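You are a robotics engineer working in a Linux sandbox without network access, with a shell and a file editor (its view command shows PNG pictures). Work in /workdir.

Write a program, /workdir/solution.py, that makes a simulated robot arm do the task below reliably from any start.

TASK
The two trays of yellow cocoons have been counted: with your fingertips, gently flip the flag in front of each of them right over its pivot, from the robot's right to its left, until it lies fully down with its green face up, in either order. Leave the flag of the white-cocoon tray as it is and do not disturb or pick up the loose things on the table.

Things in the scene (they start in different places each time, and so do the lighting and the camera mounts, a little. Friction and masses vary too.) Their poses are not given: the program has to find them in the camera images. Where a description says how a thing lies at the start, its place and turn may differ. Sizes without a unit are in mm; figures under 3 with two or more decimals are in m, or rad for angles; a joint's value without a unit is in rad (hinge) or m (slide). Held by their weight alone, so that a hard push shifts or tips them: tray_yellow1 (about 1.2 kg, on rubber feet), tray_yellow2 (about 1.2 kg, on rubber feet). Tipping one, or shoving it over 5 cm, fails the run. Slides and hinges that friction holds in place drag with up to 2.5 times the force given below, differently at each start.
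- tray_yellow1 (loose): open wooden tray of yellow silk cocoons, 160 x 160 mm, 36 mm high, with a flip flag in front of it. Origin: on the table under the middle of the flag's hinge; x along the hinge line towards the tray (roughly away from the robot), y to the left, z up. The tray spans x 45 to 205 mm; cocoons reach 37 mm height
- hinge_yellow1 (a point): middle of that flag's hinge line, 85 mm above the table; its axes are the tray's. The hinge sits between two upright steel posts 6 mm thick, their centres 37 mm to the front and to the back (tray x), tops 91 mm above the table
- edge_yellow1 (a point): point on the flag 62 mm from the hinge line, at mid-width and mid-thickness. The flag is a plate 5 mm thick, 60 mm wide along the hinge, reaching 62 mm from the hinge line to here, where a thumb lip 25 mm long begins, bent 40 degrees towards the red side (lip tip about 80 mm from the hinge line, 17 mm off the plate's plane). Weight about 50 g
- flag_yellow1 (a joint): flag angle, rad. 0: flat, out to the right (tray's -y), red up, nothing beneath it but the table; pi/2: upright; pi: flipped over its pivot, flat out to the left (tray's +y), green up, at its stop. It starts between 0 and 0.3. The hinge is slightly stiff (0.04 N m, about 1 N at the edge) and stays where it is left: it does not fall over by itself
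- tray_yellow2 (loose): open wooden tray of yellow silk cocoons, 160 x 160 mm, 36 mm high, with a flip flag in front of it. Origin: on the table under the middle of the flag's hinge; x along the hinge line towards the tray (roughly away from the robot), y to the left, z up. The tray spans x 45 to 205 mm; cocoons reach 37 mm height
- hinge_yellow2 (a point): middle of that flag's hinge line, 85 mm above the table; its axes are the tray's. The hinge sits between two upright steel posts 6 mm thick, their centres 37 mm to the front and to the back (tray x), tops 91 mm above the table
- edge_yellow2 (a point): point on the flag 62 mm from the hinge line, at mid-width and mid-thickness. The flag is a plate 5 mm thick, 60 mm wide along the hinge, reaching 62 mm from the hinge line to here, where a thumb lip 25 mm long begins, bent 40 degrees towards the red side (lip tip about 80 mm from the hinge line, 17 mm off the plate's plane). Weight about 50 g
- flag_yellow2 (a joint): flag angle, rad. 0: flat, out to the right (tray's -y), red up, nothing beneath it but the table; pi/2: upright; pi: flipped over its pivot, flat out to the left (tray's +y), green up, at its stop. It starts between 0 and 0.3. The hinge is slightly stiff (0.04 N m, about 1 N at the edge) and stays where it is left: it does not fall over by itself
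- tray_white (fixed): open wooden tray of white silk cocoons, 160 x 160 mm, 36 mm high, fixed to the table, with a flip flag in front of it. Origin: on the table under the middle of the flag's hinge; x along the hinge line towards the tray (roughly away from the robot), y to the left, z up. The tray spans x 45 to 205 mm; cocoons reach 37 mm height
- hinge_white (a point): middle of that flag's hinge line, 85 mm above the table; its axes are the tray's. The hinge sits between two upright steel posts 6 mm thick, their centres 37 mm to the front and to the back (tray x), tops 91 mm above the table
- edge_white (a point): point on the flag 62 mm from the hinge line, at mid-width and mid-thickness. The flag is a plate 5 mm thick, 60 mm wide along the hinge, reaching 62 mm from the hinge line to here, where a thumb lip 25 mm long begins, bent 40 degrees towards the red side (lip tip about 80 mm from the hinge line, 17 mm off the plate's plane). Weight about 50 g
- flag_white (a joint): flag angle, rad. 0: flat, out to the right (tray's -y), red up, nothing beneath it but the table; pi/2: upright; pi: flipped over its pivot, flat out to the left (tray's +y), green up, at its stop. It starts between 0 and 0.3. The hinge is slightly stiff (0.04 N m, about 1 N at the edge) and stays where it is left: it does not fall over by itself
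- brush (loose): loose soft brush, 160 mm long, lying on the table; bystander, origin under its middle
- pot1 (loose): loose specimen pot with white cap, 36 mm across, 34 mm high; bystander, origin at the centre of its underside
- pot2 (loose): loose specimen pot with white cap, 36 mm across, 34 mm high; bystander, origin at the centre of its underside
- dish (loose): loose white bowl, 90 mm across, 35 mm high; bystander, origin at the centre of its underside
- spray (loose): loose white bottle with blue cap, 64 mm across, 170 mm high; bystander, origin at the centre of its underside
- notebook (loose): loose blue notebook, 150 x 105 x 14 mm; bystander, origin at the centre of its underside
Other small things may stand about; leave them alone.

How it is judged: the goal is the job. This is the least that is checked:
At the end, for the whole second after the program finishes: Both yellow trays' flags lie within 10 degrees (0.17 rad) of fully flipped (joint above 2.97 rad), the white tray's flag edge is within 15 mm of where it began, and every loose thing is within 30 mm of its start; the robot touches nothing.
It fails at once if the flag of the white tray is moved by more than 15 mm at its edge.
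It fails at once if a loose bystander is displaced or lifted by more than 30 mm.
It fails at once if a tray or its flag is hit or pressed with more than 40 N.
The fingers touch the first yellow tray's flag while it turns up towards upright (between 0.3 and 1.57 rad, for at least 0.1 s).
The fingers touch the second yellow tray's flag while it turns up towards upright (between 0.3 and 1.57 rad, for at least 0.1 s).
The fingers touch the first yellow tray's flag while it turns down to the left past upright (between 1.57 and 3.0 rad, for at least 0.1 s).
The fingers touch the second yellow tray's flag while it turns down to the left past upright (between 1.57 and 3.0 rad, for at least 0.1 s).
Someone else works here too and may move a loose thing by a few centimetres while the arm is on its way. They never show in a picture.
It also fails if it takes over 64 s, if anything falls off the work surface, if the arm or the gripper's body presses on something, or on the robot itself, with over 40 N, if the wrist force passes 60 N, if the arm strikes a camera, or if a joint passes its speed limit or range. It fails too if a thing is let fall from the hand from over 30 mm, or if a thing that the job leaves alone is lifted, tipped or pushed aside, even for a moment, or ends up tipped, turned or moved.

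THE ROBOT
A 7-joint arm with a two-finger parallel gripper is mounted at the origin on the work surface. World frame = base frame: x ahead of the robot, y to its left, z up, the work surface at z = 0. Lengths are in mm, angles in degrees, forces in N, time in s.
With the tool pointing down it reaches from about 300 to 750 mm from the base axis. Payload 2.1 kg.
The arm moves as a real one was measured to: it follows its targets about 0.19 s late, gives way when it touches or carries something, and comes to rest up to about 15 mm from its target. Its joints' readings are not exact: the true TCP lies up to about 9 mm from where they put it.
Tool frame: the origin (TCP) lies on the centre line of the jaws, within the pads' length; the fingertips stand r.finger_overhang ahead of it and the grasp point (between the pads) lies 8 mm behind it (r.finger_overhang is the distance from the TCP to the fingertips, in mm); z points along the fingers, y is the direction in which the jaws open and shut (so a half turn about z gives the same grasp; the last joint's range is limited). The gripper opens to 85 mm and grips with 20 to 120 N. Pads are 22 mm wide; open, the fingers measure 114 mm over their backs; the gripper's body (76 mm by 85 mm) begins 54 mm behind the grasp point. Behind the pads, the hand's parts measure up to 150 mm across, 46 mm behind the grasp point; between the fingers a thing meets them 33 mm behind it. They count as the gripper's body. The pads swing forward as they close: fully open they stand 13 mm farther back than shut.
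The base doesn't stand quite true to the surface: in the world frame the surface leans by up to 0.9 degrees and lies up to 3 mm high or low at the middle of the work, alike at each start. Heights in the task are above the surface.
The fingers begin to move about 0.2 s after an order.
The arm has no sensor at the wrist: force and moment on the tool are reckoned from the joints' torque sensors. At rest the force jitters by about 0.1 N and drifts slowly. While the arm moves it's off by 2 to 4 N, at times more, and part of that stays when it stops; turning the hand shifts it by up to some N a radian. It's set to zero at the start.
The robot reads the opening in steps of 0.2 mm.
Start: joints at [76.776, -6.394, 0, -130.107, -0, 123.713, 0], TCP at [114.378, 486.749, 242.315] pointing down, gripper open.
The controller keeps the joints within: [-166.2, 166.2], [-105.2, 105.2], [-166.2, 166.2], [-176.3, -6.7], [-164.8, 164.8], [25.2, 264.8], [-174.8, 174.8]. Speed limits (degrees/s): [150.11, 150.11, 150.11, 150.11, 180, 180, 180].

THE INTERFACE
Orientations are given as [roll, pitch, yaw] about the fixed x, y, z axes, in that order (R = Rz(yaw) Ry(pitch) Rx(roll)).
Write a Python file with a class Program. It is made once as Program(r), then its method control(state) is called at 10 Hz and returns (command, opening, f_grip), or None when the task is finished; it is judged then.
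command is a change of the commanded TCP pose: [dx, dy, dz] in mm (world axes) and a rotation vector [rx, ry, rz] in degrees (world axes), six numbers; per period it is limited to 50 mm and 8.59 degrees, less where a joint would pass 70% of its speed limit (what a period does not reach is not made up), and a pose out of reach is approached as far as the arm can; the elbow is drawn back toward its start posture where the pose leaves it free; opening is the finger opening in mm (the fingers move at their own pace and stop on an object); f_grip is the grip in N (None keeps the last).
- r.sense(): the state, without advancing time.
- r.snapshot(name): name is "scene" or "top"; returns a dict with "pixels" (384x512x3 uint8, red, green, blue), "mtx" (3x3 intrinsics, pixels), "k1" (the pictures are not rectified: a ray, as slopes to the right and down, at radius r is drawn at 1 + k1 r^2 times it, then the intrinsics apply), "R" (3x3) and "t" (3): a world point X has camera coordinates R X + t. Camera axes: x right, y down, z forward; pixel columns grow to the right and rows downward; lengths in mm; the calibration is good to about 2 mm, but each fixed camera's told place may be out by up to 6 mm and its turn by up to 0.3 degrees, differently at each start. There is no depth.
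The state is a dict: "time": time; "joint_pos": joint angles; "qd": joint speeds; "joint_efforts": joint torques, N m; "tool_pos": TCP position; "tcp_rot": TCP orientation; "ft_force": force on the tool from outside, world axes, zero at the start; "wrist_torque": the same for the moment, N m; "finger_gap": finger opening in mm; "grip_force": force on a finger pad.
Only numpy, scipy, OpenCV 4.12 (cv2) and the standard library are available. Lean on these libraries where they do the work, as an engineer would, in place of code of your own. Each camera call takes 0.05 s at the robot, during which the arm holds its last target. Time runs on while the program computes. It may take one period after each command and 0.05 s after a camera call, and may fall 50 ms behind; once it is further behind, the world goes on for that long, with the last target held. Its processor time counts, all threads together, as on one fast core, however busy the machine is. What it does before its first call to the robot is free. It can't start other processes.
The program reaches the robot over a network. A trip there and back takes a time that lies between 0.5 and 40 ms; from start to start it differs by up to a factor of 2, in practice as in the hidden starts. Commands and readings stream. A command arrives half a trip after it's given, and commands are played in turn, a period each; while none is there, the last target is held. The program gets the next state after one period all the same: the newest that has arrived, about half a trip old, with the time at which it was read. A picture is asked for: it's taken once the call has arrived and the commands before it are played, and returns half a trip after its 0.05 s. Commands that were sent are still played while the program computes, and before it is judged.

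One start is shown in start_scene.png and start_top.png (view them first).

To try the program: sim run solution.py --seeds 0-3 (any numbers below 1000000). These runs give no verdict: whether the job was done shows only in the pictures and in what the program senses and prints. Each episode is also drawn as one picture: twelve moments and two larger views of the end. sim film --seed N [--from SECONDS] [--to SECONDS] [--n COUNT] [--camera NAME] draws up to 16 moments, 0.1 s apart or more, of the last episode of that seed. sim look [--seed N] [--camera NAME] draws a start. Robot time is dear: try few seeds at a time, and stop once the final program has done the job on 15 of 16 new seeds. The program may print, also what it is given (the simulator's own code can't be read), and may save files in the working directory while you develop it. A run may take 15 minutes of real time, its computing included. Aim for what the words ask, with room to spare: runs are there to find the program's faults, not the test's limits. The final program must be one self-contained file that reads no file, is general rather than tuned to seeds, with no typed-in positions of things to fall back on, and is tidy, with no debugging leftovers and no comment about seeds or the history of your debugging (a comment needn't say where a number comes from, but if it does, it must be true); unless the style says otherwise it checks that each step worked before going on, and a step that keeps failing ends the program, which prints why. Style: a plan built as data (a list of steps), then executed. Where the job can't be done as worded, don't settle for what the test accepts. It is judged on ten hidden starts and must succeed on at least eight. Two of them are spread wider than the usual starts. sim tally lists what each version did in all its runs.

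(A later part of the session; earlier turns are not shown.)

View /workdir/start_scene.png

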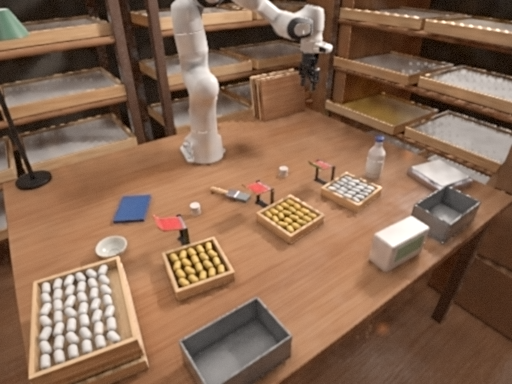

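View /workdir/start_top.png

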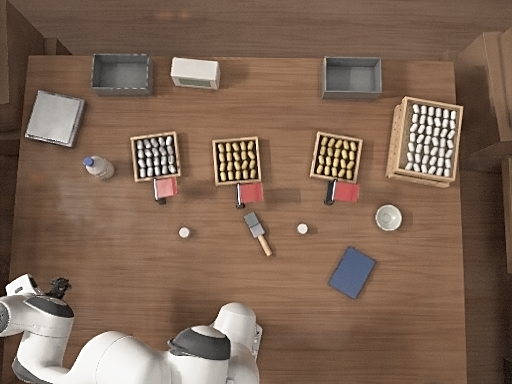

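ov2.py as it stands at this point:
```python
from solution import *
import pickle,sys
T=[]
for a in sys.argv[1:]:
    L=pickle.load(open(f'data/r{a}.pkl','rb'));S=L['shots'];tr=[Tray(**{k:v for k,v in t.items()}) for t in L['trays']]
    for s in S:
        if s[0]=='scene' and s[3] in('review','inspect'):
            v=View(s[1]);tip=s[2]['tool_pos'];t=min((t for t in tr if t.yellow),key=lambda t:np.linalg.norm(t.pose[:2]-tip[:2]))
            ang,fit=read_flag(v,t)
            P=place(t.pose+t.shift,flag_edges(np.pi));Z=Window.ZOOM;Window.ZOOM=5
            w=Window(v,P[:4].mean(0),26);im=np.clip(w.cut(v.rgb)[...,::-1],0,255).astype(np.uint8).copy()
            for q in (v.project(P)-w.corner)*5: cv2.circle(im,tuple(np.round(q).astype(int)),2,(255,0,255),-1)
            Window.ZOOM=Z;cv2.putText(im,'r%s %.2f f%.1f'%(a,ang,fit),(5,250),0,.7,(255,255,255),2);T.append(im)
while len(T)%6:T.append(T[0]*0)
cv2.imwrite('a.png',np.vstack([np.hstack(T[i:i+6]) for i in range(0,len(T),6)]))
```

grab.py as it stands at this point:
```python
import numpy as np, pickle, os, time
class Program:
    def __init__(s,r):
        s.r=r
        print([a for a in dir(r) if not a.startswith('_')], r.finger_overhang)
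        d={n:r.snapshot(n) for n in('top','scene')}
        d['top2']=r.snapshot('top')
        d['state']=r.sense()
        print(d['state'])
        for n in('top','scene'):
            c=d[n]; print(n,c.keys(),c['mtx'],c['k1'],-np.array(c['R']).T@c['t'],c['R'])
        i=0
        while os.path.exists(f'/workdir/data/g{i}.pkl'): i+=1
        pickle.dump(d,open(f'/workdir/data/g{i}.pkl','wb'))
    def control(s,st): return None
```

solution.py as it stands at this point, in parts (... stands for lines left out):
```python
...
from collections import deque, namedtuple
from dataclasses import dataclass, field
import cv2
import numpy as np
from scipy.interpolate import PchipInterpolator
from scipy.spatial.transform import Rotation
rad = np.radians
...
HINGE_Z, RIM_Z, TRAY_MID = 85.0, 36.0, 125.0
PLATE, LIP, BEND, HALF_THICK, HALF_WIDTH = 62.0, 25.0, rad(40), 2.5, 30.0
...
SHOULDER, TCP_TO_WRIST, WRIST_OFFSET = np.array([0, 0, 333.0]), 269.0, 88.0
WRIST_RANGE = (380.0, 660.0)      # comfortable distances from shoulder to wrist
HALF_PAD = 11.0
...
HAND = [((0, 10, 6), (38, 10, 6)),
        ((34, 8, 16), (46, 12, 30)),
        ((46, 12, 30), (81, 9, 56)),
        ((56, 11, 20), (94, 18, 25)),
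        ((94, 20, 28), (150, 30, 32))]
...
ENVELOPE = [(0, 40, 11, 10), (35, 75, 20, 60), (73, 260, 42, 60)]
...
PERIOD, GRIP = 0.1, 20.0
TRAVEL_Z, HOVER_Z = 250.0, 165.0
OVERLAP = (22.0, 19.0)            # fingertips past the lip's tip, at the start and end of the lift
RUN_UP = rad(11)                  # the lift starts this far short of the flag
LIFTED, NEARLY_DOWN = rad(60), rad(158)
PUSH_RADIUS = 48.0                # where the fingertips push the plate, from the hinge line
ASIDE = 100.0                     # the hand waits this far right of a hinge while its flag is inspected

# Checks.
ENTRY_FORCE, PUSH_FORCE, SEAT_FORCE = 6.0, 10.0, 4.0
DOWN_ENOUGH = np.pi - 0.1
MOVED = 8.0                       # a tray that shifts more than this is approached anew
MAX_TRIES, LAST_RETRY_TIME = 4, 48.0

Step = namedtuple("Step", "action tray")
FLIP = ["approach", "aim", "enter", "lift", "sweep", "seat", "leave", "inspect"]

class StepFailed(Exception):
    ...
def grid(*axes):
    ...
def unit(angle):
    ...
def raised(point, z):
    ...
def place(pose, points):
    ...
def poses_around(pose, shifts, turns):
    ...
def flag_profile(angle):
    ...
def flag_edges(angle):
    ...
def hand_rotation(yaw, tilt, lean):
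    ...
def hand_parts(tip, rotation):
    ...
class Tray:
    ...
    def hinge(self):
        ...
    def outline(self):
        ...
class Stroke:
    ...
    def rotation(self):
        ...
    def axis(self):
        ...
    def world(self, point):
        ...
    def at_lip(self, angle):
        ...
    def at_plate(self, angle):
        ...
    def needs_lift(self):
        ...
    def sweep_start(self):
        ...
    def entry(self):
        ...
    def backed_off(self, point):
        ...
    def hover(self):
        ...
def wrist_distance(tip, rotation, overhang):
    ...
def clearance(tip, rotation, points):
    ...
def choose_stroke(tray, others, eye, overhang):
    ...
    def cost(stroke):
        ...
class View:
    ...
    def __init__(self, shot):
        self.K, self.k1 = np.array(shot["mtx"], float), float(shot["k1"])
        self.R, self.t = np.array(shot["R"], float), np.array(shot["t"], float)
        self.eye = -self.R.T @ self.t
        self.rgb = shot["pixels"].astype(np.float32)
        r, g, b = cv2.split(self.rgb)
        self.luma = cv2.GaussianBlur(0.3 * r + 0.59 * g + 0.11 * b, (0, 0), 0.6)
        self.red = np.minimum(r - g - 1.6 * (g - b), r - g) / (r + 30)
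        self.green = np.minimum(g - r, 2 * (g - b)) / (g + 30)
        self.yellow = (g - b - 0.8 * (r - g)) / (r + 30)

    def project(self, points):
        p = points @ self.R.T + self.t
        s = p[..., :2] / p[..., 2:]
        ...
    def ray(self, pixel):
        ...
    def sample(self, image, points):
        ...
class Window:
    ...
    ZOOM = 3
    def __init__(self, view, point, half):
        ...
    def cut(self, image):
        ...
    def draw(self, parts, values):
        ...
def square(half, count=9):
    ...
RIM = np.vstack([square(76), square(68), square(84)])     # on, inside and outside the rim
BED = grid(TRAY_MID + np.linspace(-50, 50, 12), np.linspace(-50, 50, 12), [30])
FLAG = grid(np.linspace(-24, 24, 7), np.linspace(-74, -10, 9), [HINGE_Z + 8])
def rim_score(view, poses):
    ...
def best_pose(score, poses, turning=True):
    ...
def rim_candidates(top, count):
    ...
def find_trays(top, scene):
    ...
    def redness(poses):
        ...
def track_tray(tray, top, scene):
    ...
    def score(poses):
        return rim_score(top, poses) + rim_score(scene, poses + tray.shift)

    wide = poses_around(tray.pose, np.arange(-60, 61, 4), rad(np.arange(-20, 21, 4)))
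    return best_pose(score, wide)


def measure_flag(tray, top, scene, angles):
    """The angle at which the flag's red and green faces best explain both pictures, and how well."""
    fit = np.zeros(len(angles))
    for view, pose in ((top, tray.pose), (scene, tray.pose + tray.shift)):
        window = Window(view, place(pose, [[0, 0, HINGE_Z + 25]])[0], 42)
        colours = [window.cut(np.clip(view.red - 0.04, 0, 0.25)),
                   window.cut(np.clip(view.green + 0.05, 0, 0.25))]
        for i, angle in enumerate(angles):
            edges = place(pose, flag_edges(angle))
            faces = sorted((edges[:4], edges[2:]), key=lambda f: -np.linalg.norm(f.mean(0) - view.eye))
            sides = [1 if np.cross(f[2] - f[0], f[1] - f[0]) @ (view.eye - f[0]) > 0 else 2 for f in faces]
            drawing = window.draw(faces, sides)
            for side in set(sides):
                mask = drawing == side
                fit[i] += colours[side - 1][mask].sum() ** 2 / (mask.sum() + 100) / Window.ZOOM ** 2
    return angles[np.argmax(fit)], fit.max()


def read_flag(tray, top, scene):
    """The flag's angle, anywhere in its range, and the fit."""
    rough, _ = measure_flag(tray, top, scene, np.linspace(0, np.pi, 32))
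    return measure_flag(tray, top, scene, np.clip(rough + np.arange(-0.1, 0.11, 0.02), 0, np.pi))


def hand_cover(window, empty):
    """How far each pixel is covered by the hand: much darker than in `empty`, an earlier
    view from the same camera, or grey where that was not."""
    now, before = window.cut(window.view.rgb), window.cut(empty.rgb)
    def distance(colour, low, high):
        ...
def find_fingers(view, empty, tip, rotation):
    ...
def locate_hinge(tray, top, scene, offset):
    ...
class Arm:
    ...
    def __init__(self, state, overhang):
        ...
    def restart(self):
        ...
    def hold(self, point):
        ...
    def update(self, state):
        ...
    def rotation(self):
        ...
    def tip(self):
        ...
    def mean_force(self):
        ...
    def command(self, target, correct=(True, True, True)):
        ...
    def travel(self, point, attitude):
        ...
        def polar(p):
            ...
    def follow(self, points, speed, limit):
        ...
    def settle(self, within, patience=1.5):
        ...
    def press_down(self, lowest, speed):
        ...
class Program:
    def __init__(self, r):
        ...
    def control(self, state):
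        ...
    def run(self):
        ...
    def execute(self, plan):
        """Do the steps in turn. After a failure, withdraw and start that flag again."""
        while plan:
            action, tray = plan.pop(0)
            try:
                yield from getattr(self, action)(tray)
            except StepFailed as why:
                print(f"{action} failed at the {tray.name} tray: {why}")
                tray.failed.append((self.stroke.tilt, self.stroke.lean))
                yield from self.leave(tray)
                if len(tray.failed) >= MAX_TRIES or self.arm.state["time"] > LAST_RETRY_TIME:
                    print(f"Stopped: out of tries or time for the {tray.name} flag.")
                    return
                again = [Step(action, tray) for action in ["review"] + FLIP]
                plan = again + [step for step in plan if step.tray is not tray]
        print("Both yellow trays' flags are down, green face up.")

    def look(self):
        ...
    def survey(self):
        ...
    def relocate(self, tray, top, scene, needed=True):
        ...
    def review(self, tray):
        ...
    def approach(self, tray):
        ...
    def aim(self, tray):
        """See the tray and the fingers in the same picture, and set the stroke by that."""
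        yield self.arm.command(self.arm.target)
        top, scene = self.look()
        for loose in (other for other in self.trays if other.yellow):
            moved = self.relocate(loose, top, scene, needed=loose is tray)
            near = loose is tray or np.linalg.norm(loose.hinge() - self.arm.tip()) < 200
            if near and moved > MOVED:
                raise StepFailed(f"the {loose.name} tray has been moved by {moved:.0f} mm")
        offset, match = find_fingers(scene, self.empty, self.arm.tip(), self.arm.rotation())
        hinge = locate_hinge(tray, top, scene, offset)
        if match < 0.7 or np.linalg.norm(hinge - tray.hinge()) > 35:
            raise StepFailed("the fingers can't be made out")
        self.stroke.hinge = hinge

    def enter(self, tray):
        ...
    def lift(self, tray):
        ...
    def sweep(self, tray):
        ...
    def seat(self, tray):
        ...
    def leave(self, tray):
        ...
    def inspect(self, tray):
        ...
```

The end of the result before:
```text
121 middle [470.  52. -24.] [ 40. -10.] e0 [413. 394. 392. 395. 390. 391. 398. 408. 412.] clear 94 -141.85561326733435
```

```bash
cd /workdir; cat > fault3.py <<'E'

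# fault injection: the survey's poses are stale, as if both yellow trays had been moved afterwards
_sv = _P.survey
def survey(self):
    _sv(self)
    for t, d in zip([t for t in self.trays if t.yellow], ([25, -25, .12], [-30, 15, -.1])): t.pose = t.pose + d
_P.survey = survey
_cs = choose_stroke
def choose_stroke(*a):
    k = _cs(*a)
    if k.lean < 0: k.lean = rad(-20)
    return k
E
cat solution.py dev_tail.py fault3.py > dev3.py; sim run dev3.py --seeds 121
```

```text
seed 121: ran (47.76 s, 2.97 s of it while the program computed)
  peaks (forces smoothed over 0.04 s; joint_speed as a share of its limit): {'wrist_N': 6.99, 'joint_speed': 0.32}
  printed:
        choose_stroke ('left', array([526.6, 253.1,   9.9]), array([35., 20.]), 0.2)
        track_tray ('left', array([-25. ,  24.2,  -6.6]), 0.83)
    aim failed at the left tray: the left tray has been moved by 35 mm
        read_flag 0.53 fit 12.8
        choose_stroke ('left', array([501.8, 278.5,   2.9]), array([35., 10.]), 0.53)
        track_tray ('middle', array([ 30.3, -15.1,   5.7]), 0.91)
    aim failed at the left tray: the middle tray has been moved by 34 mm
        read_flag 0.16 fit 2.6
        choose_stroke ('left', array([501.8, 278.5,   2.9]), array([30., 10.]), 0.16)
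        find_fingers (array([ 1.7, -2.7]), 0.97)
        locate_hinge [10.3  0.9 -5.4]
        read_flag 0.87 fit 0.2
        read_flag 3.14 fit 18.6
         leave F1.3 e14 leave F2.5 e13 enter F1.5 e9 lift F3.1 e10 sweep F3.7 e10 seat F5.4 e9 dz-0.2 leave F6.9 e17 angle 3.14 t 28.8
        choose_stroke ('middle', array([478.6,  47.8, -25.4]), array([ 40., -10.]), 0.28)
        find_fingers (array([ 2.3, -2.7]), 0.9)
        locate_hinge [ 9.6  0.6 -4.8]
        read_flag 0.99 fit 4.6
        read_flag 3.14 fit 26.3
         enter F1.9 e9 lift F3.1 e12 sweep F4.5 e10 seat F4.3 e10 dz-2.1 leave F8.1 e19 angle 3.14 t 46.2
    Both yellow trays' flags are down, green face up.
        q [ -27.   -9.  -22. -139.   -0.   98.   -0.] [  77.   19.   13. -119.   64.  159.   78.] 
        saved 15
seed 121 drawn, picture: /workdir/pics/film_36_121.png
1 run
```

```bash
cd /workdir; cp solution.py v2.py; python3 - <<'E'
s=open('solution.py').read()
def rep(a,b):
    global s
    assert s.count(a)==1,a
    s=s.replace(a,b)
def between(a,b,new):
    global s
    i=s.index(a);j=s.index(b,i);s=s[:i]+new+s[j:]
rep('''(r - g)) / (r + 30)

''','''(r - g)) / (r + 30)
        brightest = cv2.max(r, cv2.max(g, b))
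        self.chroma = (brightest - cv2.min(r, cv2.min(g, b))) / (brightest + 30)

''')
between('def measure_flag','def read_flag','''def measure_flag(tray, top, scene, angles):
    """The angle at which the flag's red and green faces best explain both pictures, and how well.
    Colourless pixels, such as the arm's, count little against an angle: they may hide the flag."""
    fit = np.zeros(len(angles))
    for view, pose in ((top, tray.pose), (scene, tray.pose + tray.shift)):
        window = Window(view, place(pose, [[0, 0, HINGE_Z + 25]])[0], 42)
        colours = {RED: np.clip(window.cut(view.red) - 0.04, 0, 0.25),
                   GREEN: np.clip(window.cut(view.green) + 0.05, 0, 0.25)}
        coloured = np.clip((window.cut(view.chroma) - 0.06) / 0.12, 0.1, 1)
        for i, angle in enumerate(angles):
            edges = place(pose, flag_edges(angle))
            faces = sorted((edges[:4], edges[2:]), key=lambda f: -np.linalg.norm(f.mean(0) - view.eye))
            sides = [RED if np.cross(f[2] - f[0], f[1] - f[0]) @ (view.eye - f[0]) > 0 else GREEN
                     for f in faces]
            drawing = window.draw(faces, sides)
            for side in set(sides):
                mask = drawing == side
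                colour, weight = colours[side][mask], coloured[mask]
                fit[i] += (colour @ weight) ** 2 / (weight.sum() + 100) / Window.ZOOM ** 2
    return angles[np.argmax(fit)], fit.max()


''')
rep('''2.5, 30.0
''','''2.5, 30.0
RED, GREEN = 1, 2
''')
between('        for loose in (other','        offset, match','''        loose = [other for other in self.trays if other.yellow]
        moves = [self.relocate(other, top, scene, needed=other is tray) for other in loose]
        for other, moved in zip(loose, moves):
            near = other is tray or np.linalg.norm(other.hinge() - self.arm.tip()) < 200
            if near and moved > MOVED:
                raise StepFailed(f"the {other.name} tray has been moved by {moved:.0f} mm")
''')
rep('''                again = [Step(action, tray) for action in ["review"] + FLIP]
                plan = again + [step for step in plan if step.tray is not tray]
''','''                again = FLIP if action in ("approach", "aim") else ["review"] + FLIP
                plan = ([Step(name, tray) for name in again]
                        + [step for step in plan if step.tray is not tray])
''')
open('solution.py','w').write(s)
E
cat > t8.py <<'E'
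from solution import *
import v2,pickle
for a in range(5,16):
    L=pickle.load(open(f'data/r{a}.pkl','rb'));S=L['shots'];tr=[Tray(**t) for t in L['trays']];o=''
    for i in range(1,len(S)):
        if S[i][0]=='scene' and S[i-1][0]=='top':
            top,sc=View(S[i-1][1]),View(S[i][1]);tip=S[i][2]['tool_pos']
            t=min((t for t in tr if t.yellow),key=lambda t:np.linalg.norm(place(t.pose,[[0,-70,0]])[0,:2]-tip[:2]))
            o+=' | %s %.2f(%.0f) was %.2f'%((S[i][3] or 'srv')[:3],*read_flag(t,top,sc),v2.read_flag(t,top,sc)[0])
    print(a,o)
D=[]
for i in range(19):
    d=pickle.load(open(f'data/g{i}.pkl','rb'));top,sc=View(d['top']),View(d['scene']);A=np.arange(0,.5,.02)
    D+=[measure_flag(t,top,sc,A)[0]-v2.measure_flag(t,top,sc,A)[0] for t in find_trays(top,sc)]
print(np.round(D,2))
E
python3 t8.py
```

```text
5  | srv 0.32(18) was 0.32 | aim 0.30(11) was 0.30 | ent 0.26(3) was 0.26 | rev 3.14(3) was 3.14 | aim 0.32(23) was 0.32 | ent 0.30(19) was 0.34 | rev 3.14(6) was 3.14
6  | srv 0.26(17) was 0.26 | aim 0.24(17) was 0.24 | ent 0.24(2) was 0.24 | rev 3.14(2) was 3.14 | aim 0.16(30) was 0.16 | ent 0.14(30) was 0.14 | rev 3.14(13) was 3.14
7  | srv 0.24(28) was 0.24 | aim 0.20(28) was 0.20 | ent 0.20(28) was 0.20 | rev 3.12(20) was 3.12 | aim 0.32(34) was 0.32 | ent 0.32(33) was 0.32 | rev 3.14(35) was 3.14
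8  | srv 0.12(30) was 0.12 | aim 0.10(30) was 0.10 | ent 0.10(30) was 0.10 | rev 3.14(24) was 3.12 | aim 0.20(44) was 0.20 | ent 0.20(44) was 0.20 | rev 3.12(37) was 3.12
9  | srv 0.24(27) was 0.24 | aim 0.22(6) was 0.22 | rev 0.04(9) was 0.02 | aim 0.02(9) was 0.02 | ent 0.02(9) was 0.02 | rev 3.12(5) was 3.12 | aim 0.02(45) was 0.02 | ent 0.02(45) was 0.02 | rev 3.10(26) was 3.10
10  | srv 0.26(20) was 0.26 | aim 0.24(12) was 0.65 | ent 0.24(9) was 0.75 | rev 1.74(1) was 1.78 | aim 1.74(5) was 1.74 | ent 1.74(5) was 1.74 | rev 3.14(0) was 3.14 | aim 0.26(36) was 0.26 | ent 0.26(36) was 0.26 | rev 0.63(21) was 0.63 | aim 0.63(21) was 0.63 | ent 0.63(21) was 0.61 | rev 3.14(31) was 3.14
11  | srv 0.14(28) was 0.14 | aim 0.12(13) was 0.14 | ent 0.12(13) was 0.14 | lif 0.93(0) was 0.95 | rev 3.14(24) was 3.14 | aim 0.14(36) was 0.14 | ent 0.14(36) was 0.14 | lif 0.95(13) was 0.95 | rev 3.14(31) was 3.14
12  | srv 0.10(23) was 0.10 | aim 0.10(9) was 0.10 | ent 0.08(5) was 0.08 | lif 0.99(1) was 0.99 | rev 3.14(22) was 3.14 | aim 0.30(33) was 0.30 | ent 0.32(33) was 0.32 | lif 0.95(15) was 0.95 | rev 3.14(37) was 3.14
13  | srv 0.16(16) was 0.16 | aim 0.14(9) was 0.59 | ent 0.12(9) was 0.16 | lif 0.77(0) was 0.79 | rev 3.14(23) was 3.14 | aim 0.10(30) was 0.10 | ent 0.10(30) was 0.10 | lif 1.01(5) was 1.01 | rev 3.14(26) was 3.14
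14  | srv 0.22(6) was 0.22 | aim 0.22(2) was 0.22 | ent 0.24(2) was 0.26 | lif 1.13(0) was 1.13 | rev 3.14(21) was 3.14 | aim 0.02(33) was 0.02 | ent 0.02(33) was 0.02 | lif 0.99(6) was 0.99 | rev 3.14(27) was 3.14
15  | srv 0.20(21) was 0.20 | aim 0.16(22) was 0.16 | rev 0.16(14) was 0.57 | aim 0.16(6) was 0.87 | rev 0.16(4) was 0.16 | aim 0.16(2) was 0.16 | ent 0.16(2) was 0.16 | lif 0.87(0) was 1.76 | rev 3.12(19) was 3.12 | aim 0.26(28) was 0.26 | ent 0.26(28) was 0.26 | lif 0.99(5) was 0.99 | rev 3.14(26) was 3.14
[0.02 0.   0.   0.   0.   0.   0.   0.   0.   0.   0.   0.   0.   0.
 0.   0.   0.   0.   0.   0.   0.   0.02 0.   0.   0.   0.   0.   0.
 0.   0.   0.   0.   0.   0.   0.   0.   0.   0.   0.   0.   0.   0.
 0.   0.   0.   0.   0.   0.   0.   0.   0.   0.   0.   0.   0.   0.
 0.  ]
```

```bash
cd /workdir; python3 -m pyflakes solution.py 2>/dev/null; awk 'length>110' solution.py; sim run solution.py --seeds 2000-2003; sim run solution.py --seeds 2004-2007
```

```text
seed 2000: ran (40.24 s, 1.81 s of it while the program computed)
  peaks (forces smoothed over 0.04 s; joint_speed as a share of its limit): {'wrist_N': 7.77, 'joint_speed': 0.19}
  printed:
    Both yellow trays' flags are down, green face up.
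seed 2001: ran (39.39 s, 1.93 s of it while the program computed)
  peaks (forces smoothed over 0.04 s; joint_speed as a share of its limit): {'wrist_N': 6.98, 'joint_speed': 0.23}
  printed:
    Both yellow trays' flags are down, green face up.
seed 2002: ran (37.71 s, 1.94 s of it while the program computed)
  peaks (forces smoothed over 0.04 s; joint_speed as a share of its limit): {'wrist_N': 7.56, 'joint_speed': 0.19}
  printed:
    Both yellow trays' flags are down, green face up.
seed 2003: ran (41.01 s, 1.96 s of it while the program computed)
  peaks (forces smoothed over 0.04 s; joint_speed as a share of its limit): {'wrist_N': 5.15, 'joint_speed': 0.28}
  printed:
    Both yellow trays' flags are down, green face up.
seed 2000 drawn, picture: /workdir/pics/film_40_2000.png
seed 2001 drawn, picture: /workdir/pics/film_40_2001.png
seed 2002 drawn, picture: /workdir/pics/film_40_2002.png
seed 2003 drawn, picture: /workdir/pics/film_40_2003.png
4 run
seed 2004: ran (51.12 s, 2.92 s of it while the program computed)
  peaks (forces smoothed over 0.04 s; joint_speed as a share of its limit): {'wrist_N': 8.69, 'joint_speed': 0.22}
  printed:
    inspect failed at the left tray: the flag stands at 3.04 rad
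    Both yellow trays' flags are down, green face up.
seed 2005: ran (39.18 s, 1.94 s of it while the program computed)
  peaks (forces smoothed over 0.04 s; joint_speed as a share of its limit): {'wrist_N': 6.08, 'joint_speed': 0.32}
  printed:
    Both yellow trays' flags are down, green face up.
seed 2006: ran (40.38 s, 2.01 s of it while the program computed)
  peaks (forces smoothed over 0.04 s; joint_speed as a share of its limit): {'wrist_N': 7.09, 'joint_speed': 0.3}
  printed:
    Both yellow trays' flags are down, green face up.
seed 2007: ran (40.73 s, 1.9 s of it while the program computed)
  peaks (forces smoothed over 0.04 s; joint_speed as a share of its limit): {'wrist_N': 8.06, 'joint_speed': 0.29}
  printed:
    Both yellow trays' flags are down, green face up.
seed 2004 drawn, picture: /workdir/pics/film_44_2004.png
seed 2005 drawn, picture: /workdir/pics/film_44_2005.png
seed 2006 drawn, picture: /workdir/pics/film_44_2006.png
seed 2007 drawn, picture: /workdir/pics/film_44_2007.png
4 run
```

```bash
cd /workdir; cat > ends.py <<'E'
import cv2,numpy as np,glob,sys
T=[]
for s in sys.argv[1:]:
    im=cv2.imread(sorted(glob.glob(f'pics/film_*_{s}.png'))[-1])[675:]
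    t=np.hstack([im[80:290,60:500],im[150:360,720:1140]]).copy();cv2.putText(t,s,(5,20),0,.7,(255,255,255),2);T.append(t)
cv2.imwrite('a.png',np.vstack([np.hstack(T[i:i+2]) for i in range(0,len(T),2)]))
E
python3 ends.py $(seq 2000 2007); cat solution.py dev_tail.py > dev.py; sim run dev.py --seeds 2004
```

View /workdir/a.png

```text
seed 2004: ran (63.03 s, 4.08 s of it while the program computed)
  peaks (forces smoothed over 0.04 s; joint_speed as a share of its limit): {'wrist_N': 8.7, 'joint_speed': 0.29}
  printed:
        choose_stroke ('left', array([537. , 357.5,  15.2]), array([35., 30.]), 0.06)
        find_fingers (array([1., 0.]), 0.98)
        locate_hinge [ 2.3 -7.3 -5.1]
        read_flag 0.87 fit 0.0
        read_flag 3.04 fit 17.2
         enter F2.2 e7 lift F4.5 e11 sweep F4.1 e10 seat F7.0 e10 dz0.3 leave F8.7 e14 angle 3.04 t 20.3
    inspect failed at the left tray: the flag stands at 3.04 rad
        read_flag 3.04 fit 16.9
        choose_stroke ('left', array([536.9, 357.9,  15. ]), array([40., 30.]), 3.04)
        find_fingers (array([0.3, 0. ]), 0.97)
        locate_hinge [ 3.8 -5.5 -5. ]
        read_flag 3.04 fit 17.9
         leave F1.4 e2 enter F2.3 e6 sweep F1.2 e2 seat F5.9 e4 dz-0.3 leave F6.3 e16 angle 3.04 t 32.0
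    inspect failed at the left tray: the flag stands at 3.04 rad
        read_flag 3.04 fit 17.9
        choose_stroke ('left', array([537.1, 357.6,  15. ]), array([30., 20.]), 3.04)
        find_fingers (array([0.3, 0.7]), 0.92)
        locate_hinge [ 2.3 -4.1 -3.5]
        read_flag 3.06 fit 10.5
         leave F1.2 e2 enter F2.0 e6 sweep F1.1 e2 seat F5.3 e4 dz-0.9 leave F6.1 e17 angle 3.06 t 43.7
        choose_stroke ('middle', array([584.2,  56.1,  -9.1]), array([35., 10.]), 0.18)
        find_fingers (array([2. , 0.3]), 0.95)
        locate_hinge [-1.7 -9.3 -2.6]
        read_flag 0.97 fit 5.2
        read_flag 3.14 fit 19.5
         enter F2.7 e9 lift F3.2 e11 sweep F3.9 e10 seat F6.8 e8 dz-3.0 leave F7.9 e16 angle 3.14 t 61.5
    Both yellow trays' flags are down, green face up.
        q [ -21.   -6.  -18. -133.   -0.  116.    0.] [  77.   24.   17. -117.  113.  166.   75.] 
        saved 16
seed 2004 drawn, picture: /workdir/pics/film_45_2004.png
1 run
```

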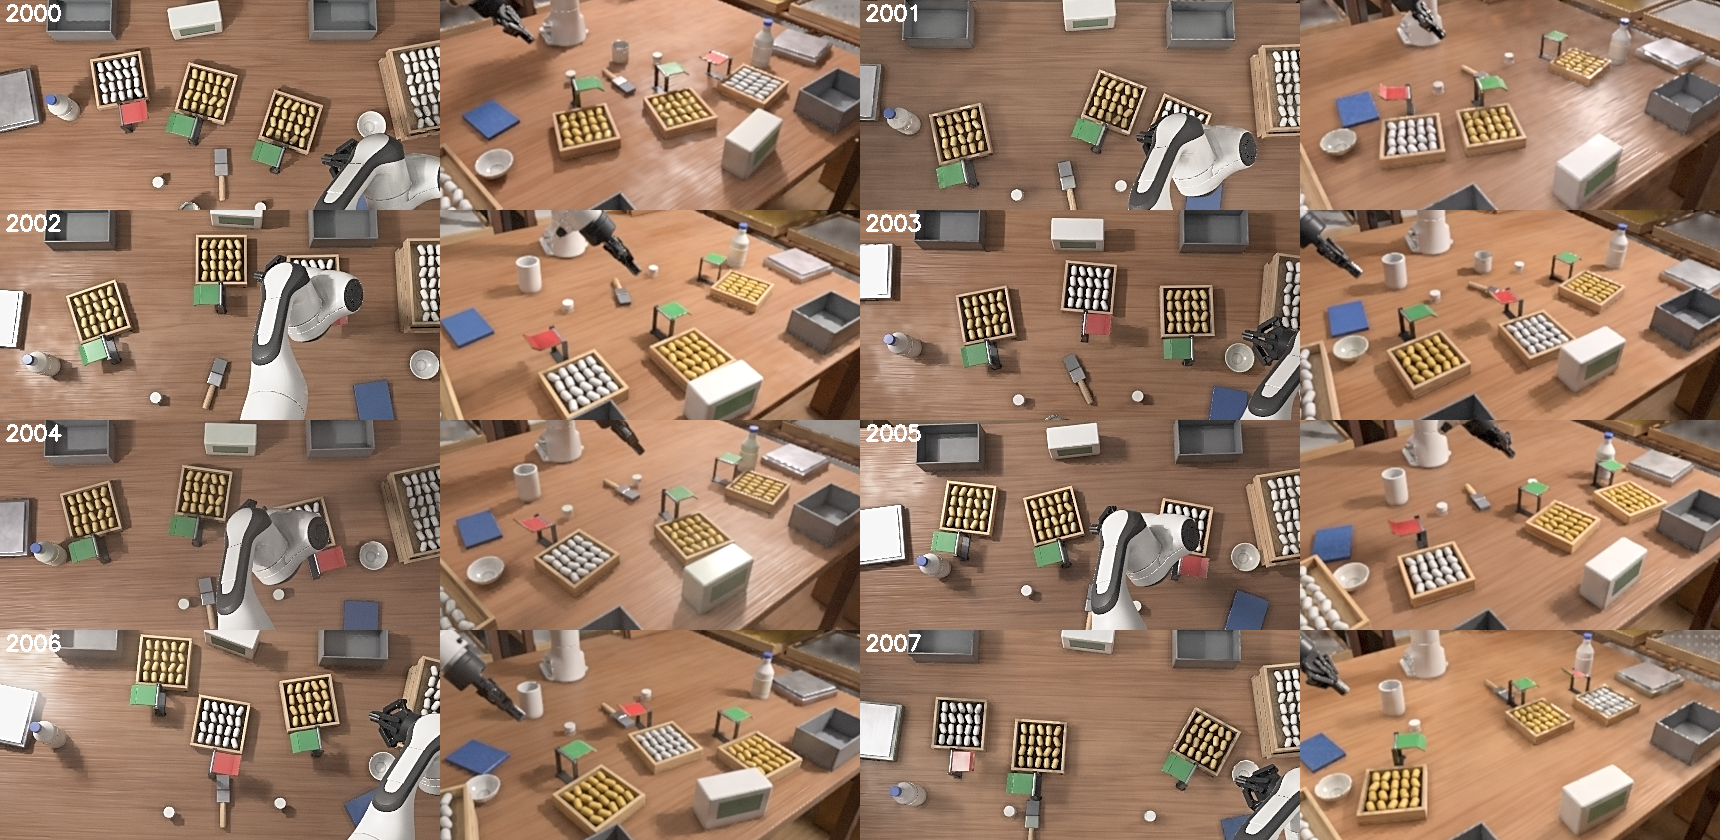

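```bash
cd /workdir; cat > t9.py <<'E'
from solution import *
import pickle
L=pickle.load(open('data/r16.pkl','rb'));S=L['shots'];t=Tray(**L['trays'][0])
i=[k for k,s in enumerate(S) if s[3]=='review'][0]
top,sc=View(S[i][1]),View(S[i+1][1]);rows=[]
for v,pose,v0 in((top,t.pose,View(S[0][1])),(sc,t.pose+t.shift,View(S[1][1]))):
    P=place(pose,flag_edges(np.pi));Window.ZOOM=8;w=Window(v,P.mean(0),26)
    ims=[np.clip(w.cut(v0.rgb)[...,::-1],0,255),np.clip(w.cut(v.rgb)[...,::-1],0,255),np.dstack([np.clip(w.cut(v.green)+.05,0,.25)*1000]*3),np.dstack([np.clip((w.cut(v.chroma)-.06)/.12,.1,1)*255]*3)]
    ims=[m.astype(np.uint8).copy() for m in ims]
    for m in ims:
        for q in (v.project(P)-w.corner)*8: cv2.circle(m,tuple(np.round(q).astype(int)),2,(255,0,255),-1)
    rows.append(np.hstack(ims))
cv2.imwrite('a.png',np.vstack(rows));Window.ZOOM=3
for a in np.arange(2.9,3.25,.04):print('%.2f %.2f'%measure_flag(t,top,sc,[a]))
E
python3 t9.py
```

View /workdir/a.png

```text
2.90 16.67
2.94 16.89
2.98 17.05
3.02 17.16
3.06 17.16
3.10 17.09
3.14 16.94
3.18 16.62
3.22 16.19
```

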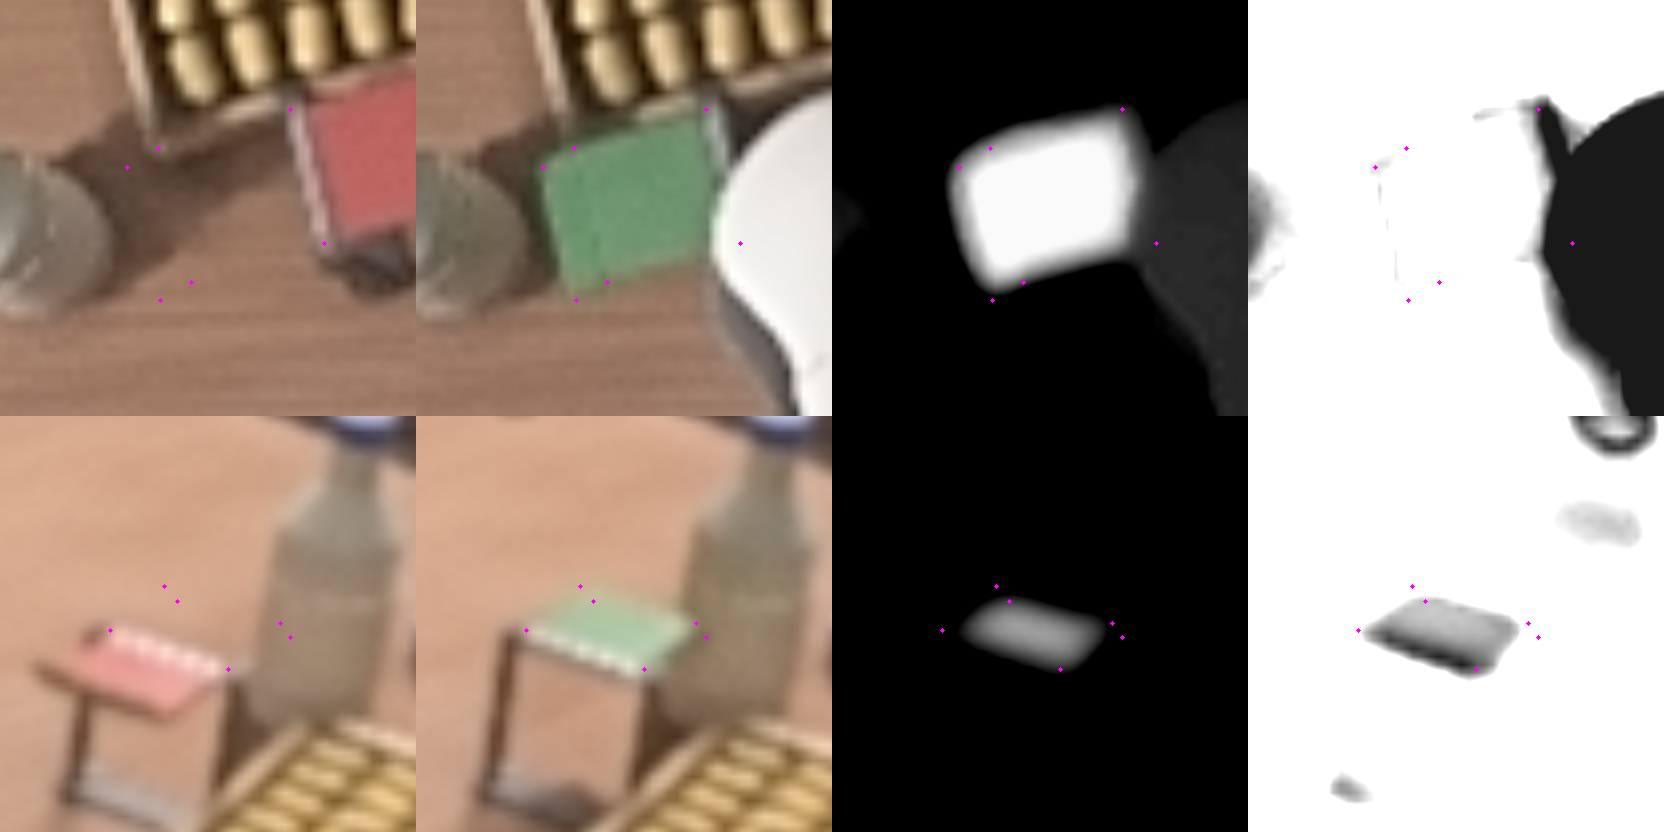

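```bash
cd /workdir; cp solution.py v2.py; python3 - <<'E'
s=open('solution.py').read()
def rep(a,b):
    global s
    assert s.count(a)==1,a
    s=s.replace(a,b)
rep('''    fit = np.zeros(len(angles))
    for view, pose in ((top, tray.pose), (scene, tray.pose + tray.shift)):
''','''    fits = np.zeros((2, len(angles)))
    for fit, view, pose in zip(fits, (top, scene), (tray.pose, tray.pose + tray.shift)):
''')
rep('''    return angles[np.argmax(fit)], fit.max()
''','''    # Each camera that sees the flag at all gets the same say, however large or vivid it shows there.
    best = np.argmax((fits / (fits.max(1, keepdims=True) + 0.5)).sum(0))
    return angles[best], fits[:, best].sum()
''')
open('solution.py','w').write(s)
E
sed -i 's/range(5,16)/range(5,17)/' t8.py; python3 t8.py
```

```text
5  | srv 0.28(18) was 0.32 | aim 0.26(11) was 0.30 | ent 0.26(3) was 0.26 | rev 3.14(3) was 3.14 | aim 0.32(23) was 0.32 | ent 0.30(19) was 0.30 | rev 3.14(6) was 3.14
6  | srv 0.24(16) was 0.26 | aim 0.24(17) was 0.24 | ent 0.24(2) was 0.24 | rev 3.14(2) was 3.14 | aim 0.16(30) was 0.16 | ent 0.16(30) was 0.14 | rev 3.14(13) was 3.14
7  | srv 0.24(28) was 0.24 | aim 0.20(28) was 0.20 | ent 0.20(28) was 0.20 | rev 3.12(20) was 3.12 | aim 0.32(34) was 0.32 | ent 0.32(33) was 0.32 | rev 3.14(35) was 3.14
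8  | srv 0.12(30) was 0.12 | aim 0.10(30) was 0.10 | ent 0.10(30) was 0.10 | rev 3.12(24) was 3.14 | aim 0.20(44) was 0.20 | ent 0.20(44) was 0.20 | rev 3.12(37) was 3.12
9  | srv 0.22(27) was 0.24 | aim 0.22(6) was 0.22 | rev 0.04(9) was 0.04 | aim 0.02(9) was 0.02 | ent 0.02(9) was 0.02 | rev 3.10(5) was 3.12 | aim 0.02(45) was 0.02 | ent 0.02(45) was 0.02 | rev 3.10(26) was 3.10
10  | srv 0.22(20) was 0.26 | aim 0.22(12) was 0.24 | ent 0.22(9) was 0.24 | rev 1.74(1) was 1.74 | aim 1.74(5) was 1.74 | ent 1.74(5) was 1.74 | rev 3.14(0) was 3.14 | aim 0.26(36) was 0.26 | ent 0.26(36) was 0.26 | rev 0.61(21) was 0.63 | aim 0.61(21) was 0.63 | ent 0.61(21) was 0.63 | rev 3.14(31) was 3.14
11  | srv 0.14(28) was 0.14 | aim 0.12(13) was 0.12 | ent 0.12(13) was 0.12 | lif 0.93(0) was 0.93 | rev 3.14(24) was 3.14 | aim 0.14(36) was 0.14 | ent 0.14(36) was 0.14 | lif 0.93(13) was 0.95 | rev 3.14(31) was 3.14
12  | srv 0.10(23) was 0.10 | aim 0.10(9) was 0.10 | ent 0.08(5) was 0.08 | lif 0.99(1) was 0.99 | rev 3.12(22) was 3.14 | aim 0.30(33) was 0.30 | ent 0.30(33) was 0.32 | lif 0.91(15) was 0.95 | rev 3.14(37) was 3.14
13  | srv 0.14(16) was 0.16 | aim 0.14(9) was 0.14 | ent 0.14(9) was 0.12 | lif 0.77(0) was 0.77 | rev 3.14(23) was 3.14 | aim 0.10(30) was 0.10 | ent 0.10(30) was 0.10 | lif 1.01(5) was 1.01 | rev 3.14(26) was 3.14
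14  | srv 0.22(6) was 0.22 | aim 0.22(2) was 0.22 | ent 0.24(2) was 0.24 | lif 1.13(0) was 1.13 | rev 3.14(21) was 3.14 | aim 0.02(33) was 0.02 | ent 0.02(33) was 0.02 | lif 0.99(6) was 0.99 | rev 3.14(27) was 3.14
15  | srv 0.18(21) was 0.20 | aim 0.16(22) was 0.16 | rev 0.16(14) was 0.16 | aim 0.16(6) was 0.16 | rev 0.16(4) was 0.16 | aim 0.16(2) was 0.16 | ent 0.16(2) was 0.16 | lif 0.87(0) was 0.87 | rev 3.14(19) was 3.12 | aim 0.26(28) was 0.26 | ent 0.26(28) was 0.26 | lif 0.99(5) was 0.99 | rev 3.14(26) was 3.14
16  | srv 0.02(22) was 0.06 | aim 0.02(5) was 0.02 | ent 0.00(17) was 0.02 | lif 0.87(0) was 0.87 | rev 3.14(17) was 3.04 | rev 3.14(17) was 3.04 | aim 3.14(0) was 3.14 | ent 3.14(1) was 3.14 | rev 3.14(18) was 3.04 | rev 3.14(18) was 3.04 | aim 3.14(1) was 3.04 | ent 3.14(2) was 3.04 | rev 3.14(10) was 3.04 | aim 0.18(25) was 0.18 | ent 0.18(24) was 0.18 | lif 0.97(5) was 0.97 | rev 3.14(19) was 3.14
[-0.02  0.    0.    0.   -0.02  0.02  0.    0.    0.    0.    0.    0.
 -0.02 -0.02  0.   -0.02  0.    0.   -0.02  0.    0.   -0.02  0.    0.
  0.    0.    0.02 -0.02  0.    0.    0.   -0.02  0.   -0.02  0.    0.
  0.    0.    0.    0.   -0.02  0.    0.    0.    0.    0.    0.    0.
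  0.    0.    0.    0.   -0.02 -0.02  0.    0.    0.  ]
```

```bash
cd /workdir; sed -i 's/^DOWN_ENOUGH = np.pi - 0.1$/DOWN_ENOUGH = np.pi - 0.12        # by camera, after the stop has been felt/' solution.py; for r in 3000-3003 3004-3007; do sim run solution.py --seeds $r | grep -v -e drawn -e printed; done; python3 ends.py $(seq 3000 3007)
```

View /workdir/a.png

```text
seed 3000: ran (38.55 s, 2.08 s of it while the program computed)
  peaks (forces smoothed over 0.04 s; joint_speed as a share of its limit): {'wrist_N': 6.92, 'joint_speed': 0.32}
    Both yellow trays' flags are down, green face up.
seed 3001: ran (39.22 s, 1.74 s of it while the program computed)
  peaks (forces smoothed over 0.04 s; joint_speed as a share of its limit): {'wrist_N': 8.15, 'joint_speed': 0.38}
    Both yellow trays' flags are down, green face up.
seed 3002: ran (39.48 s, 2.03 s of it while the program computed)
  peaks (forces smoothed over 0.04 s; joint_speed as a share of its limit): {'wrist_N': 7.07, 'joint_speed': 0.24}
    Both yellow trays' flags are down, green face up.
seed 3003: ran (41.74 s, 1.88 s of it while the program computed)
  peaks (forces smoothed over 0.04 s; joint_speed as a share of its limit): {'wrist_N': 7.08, 'joint_speed': 0.28}
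    Both yellow trays' flags are down, green face up.
4 run
seed 3004: ran (40.26 s, 1.89 s of it while the program computed)
  peaks (forces smoothed over 0.04 s; joint_speed as a share of its limit): {'wrist_N': 7.84, 'joint_speed': 0.31}
    Both yellow trays' flags are down, green face up.
seed 3005: ran (39.5 s, 2.04 s of it while the program computed)
  peaks (forces smoothed over 0.04 s; joint_speed as a share of its limit): {'wrist_N': 7.4, 'joint_speed': 0.19}
    Both yellow trays' flags are down, green face up.
seed 3006: ran (40.35 s, 1.9 s of it while the program computed)
  peaks (forces smoothed over 0.04 s; joint_speed as a share of its limit): {'wrist_N': 7.49, 'joint_speed': 0.24}
    Both yellow trays' flags are down, green face up.
seed 3007: ran (39.67 s, 1.83 s of it while the program computed)
  peaks (forces smoothed over 0.04 s; joint_speed as a share of its limit): {'wrist_N': 7.43, 'joint_speed': 0.34}
    Both yellow trays' flags are down, green face up.
4 run
```

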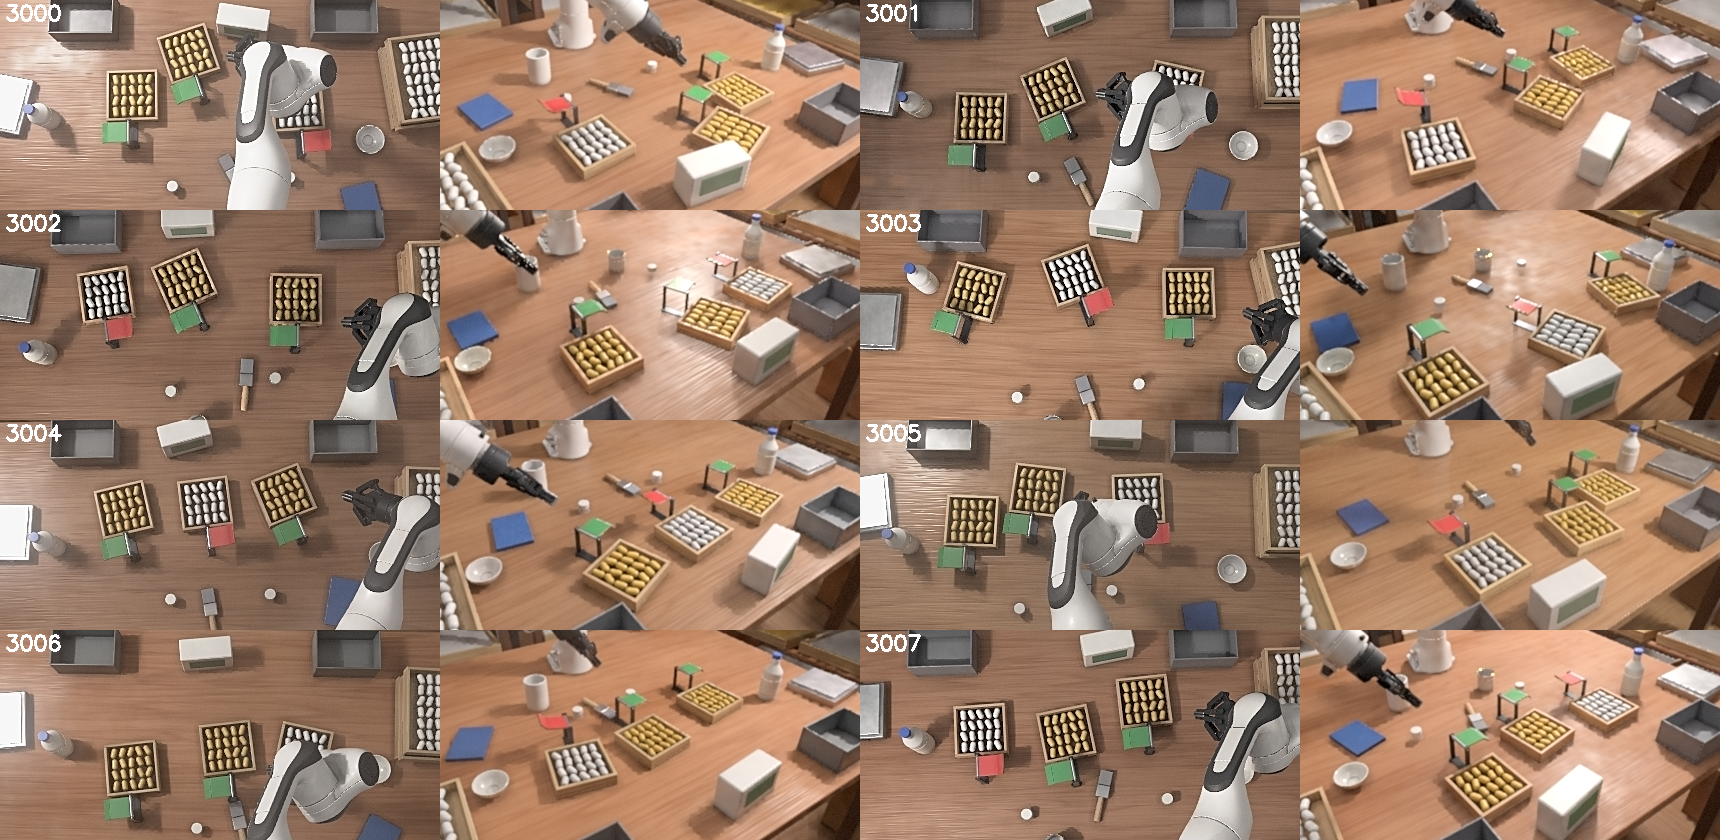

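```bash
cd /workdir; for r in 3008-3011 3012-3015; do sim run solution.py --seeds $r | grep -v -e drawn -e printed; done; python3 ends.py $(seq 3008 3015); sim tally | tail -5
```

View /workdir/a.png

```text
seed 3008: ran (40.08 s, 1.82 s of it while the program computed)
  peaks (forces smoothed over 0.04 s; joint_speed as a share of its limit): {'wrist_N': 5.66, 'joint_speed': 0.22}
    Both yellow trays' flags are down, green face up.
seed 3009: ran (39.54 s, 2.0 s of it while the program computed)
  peaks (forces smoothed over 0.04 s; joint_speed as a share of its limit): {'wrist_N': 7.06, 'joint_speed': 0.21}
    Both yellow trays' flags are down, green face up.
seed 3010: ran (39.76 s, 1.92 s of it while the program computed)
  peaks (forces smoothed over 0.04 s; joint_speed as a share of its limit): {'wrist_N': 6.27, 'joint_speed': 0.23}
    Both yellow trays' flags are down, green face up.
seed 3011: ran (40.3 s, 1.82 s of it while the program computed)
  peaks (forces smoothed over 0.04 s; joint_speed as a share of its limit): {'wrist_N': 7.41, 'joint_speed': 0.33}
    Both yellow trays' flags are down, green face up.
4 run
seed 3012: ran (39.48 s, 1.94 s of it while the program computed)
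  peaks (forces smoothed over 0.04 s; joint_speed as a share of its limit): {'wrist_N': 7.75, 'joint_speed': 0.21}
    Both yellow trays' flags are down, green face up.
seed 3013: ran (39.78 s, 1.72 s of it while the program computed)
  peaks (forces smoothed over 0.04 s; joint_speed as a share of its limit): {'wrist_N': 6.21, 'joint_speed': 0.26}
    Both yellow trays' flags are down, green face up.
seed 3014: ran (38.98 s, 1.71 s of it while the program computed)
  peaks (forces smoothed over 0.04 s; joint_speed as a share of its limit): {'wrist_N': 5.77, 'joint_speed': 0.23}
    Both yellow trays' flags are down, green face up.
seed 3015: ran (38.37 s, 1.9 s of it while the program computed)
  peaks (forces smoothed over 0.04 s; joint_speed as a share of its limit): {'wrist_N': 5.32, 'joint_speed': 0.31}
    Both yellow trays' flags are down, green face up.
4 run
version 8, dev.py: 4 runs, on seeds 103,118,120,158; peak wrist force 9 N, highest fall 0 mm, largest shift of a thing to be left alone 0 mm
version 9, dev3.py: 1 runs, on seeds 121; peak wrist force 7 N, highest fall 0 mm, largest shift of a thing to be left alone 0 mm
version 10, solution.py: 8 runs, on seeds 2000-2007; peak wrist force 9 N, highest fall 0 mm, largest shift of a thing to be left alone 0 mm
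version 11, dev.py: 1 runs, on seeds 2004; peak wrist force 9 N, highest fall 0 mm, largest shift of a thing to be left alone 0 mm
version 12, solution.py as it stands: 16 runs, on seeds 3000-3015; peak wrist force 8 N, highest fall 0 mm, largest shift of a thing to be left alone 0 mm
```

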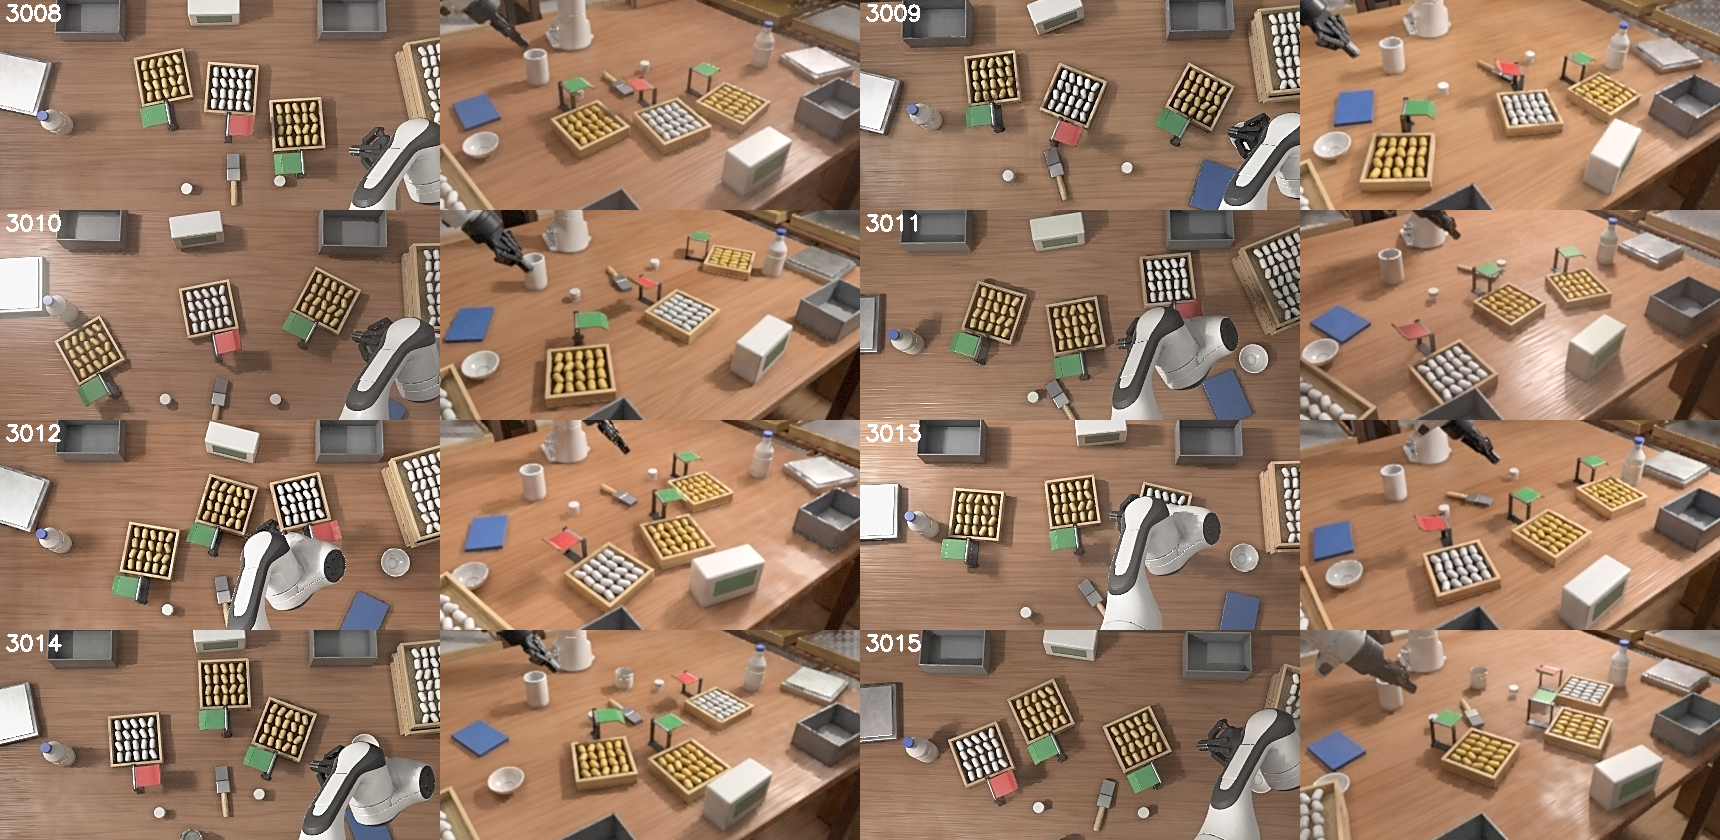

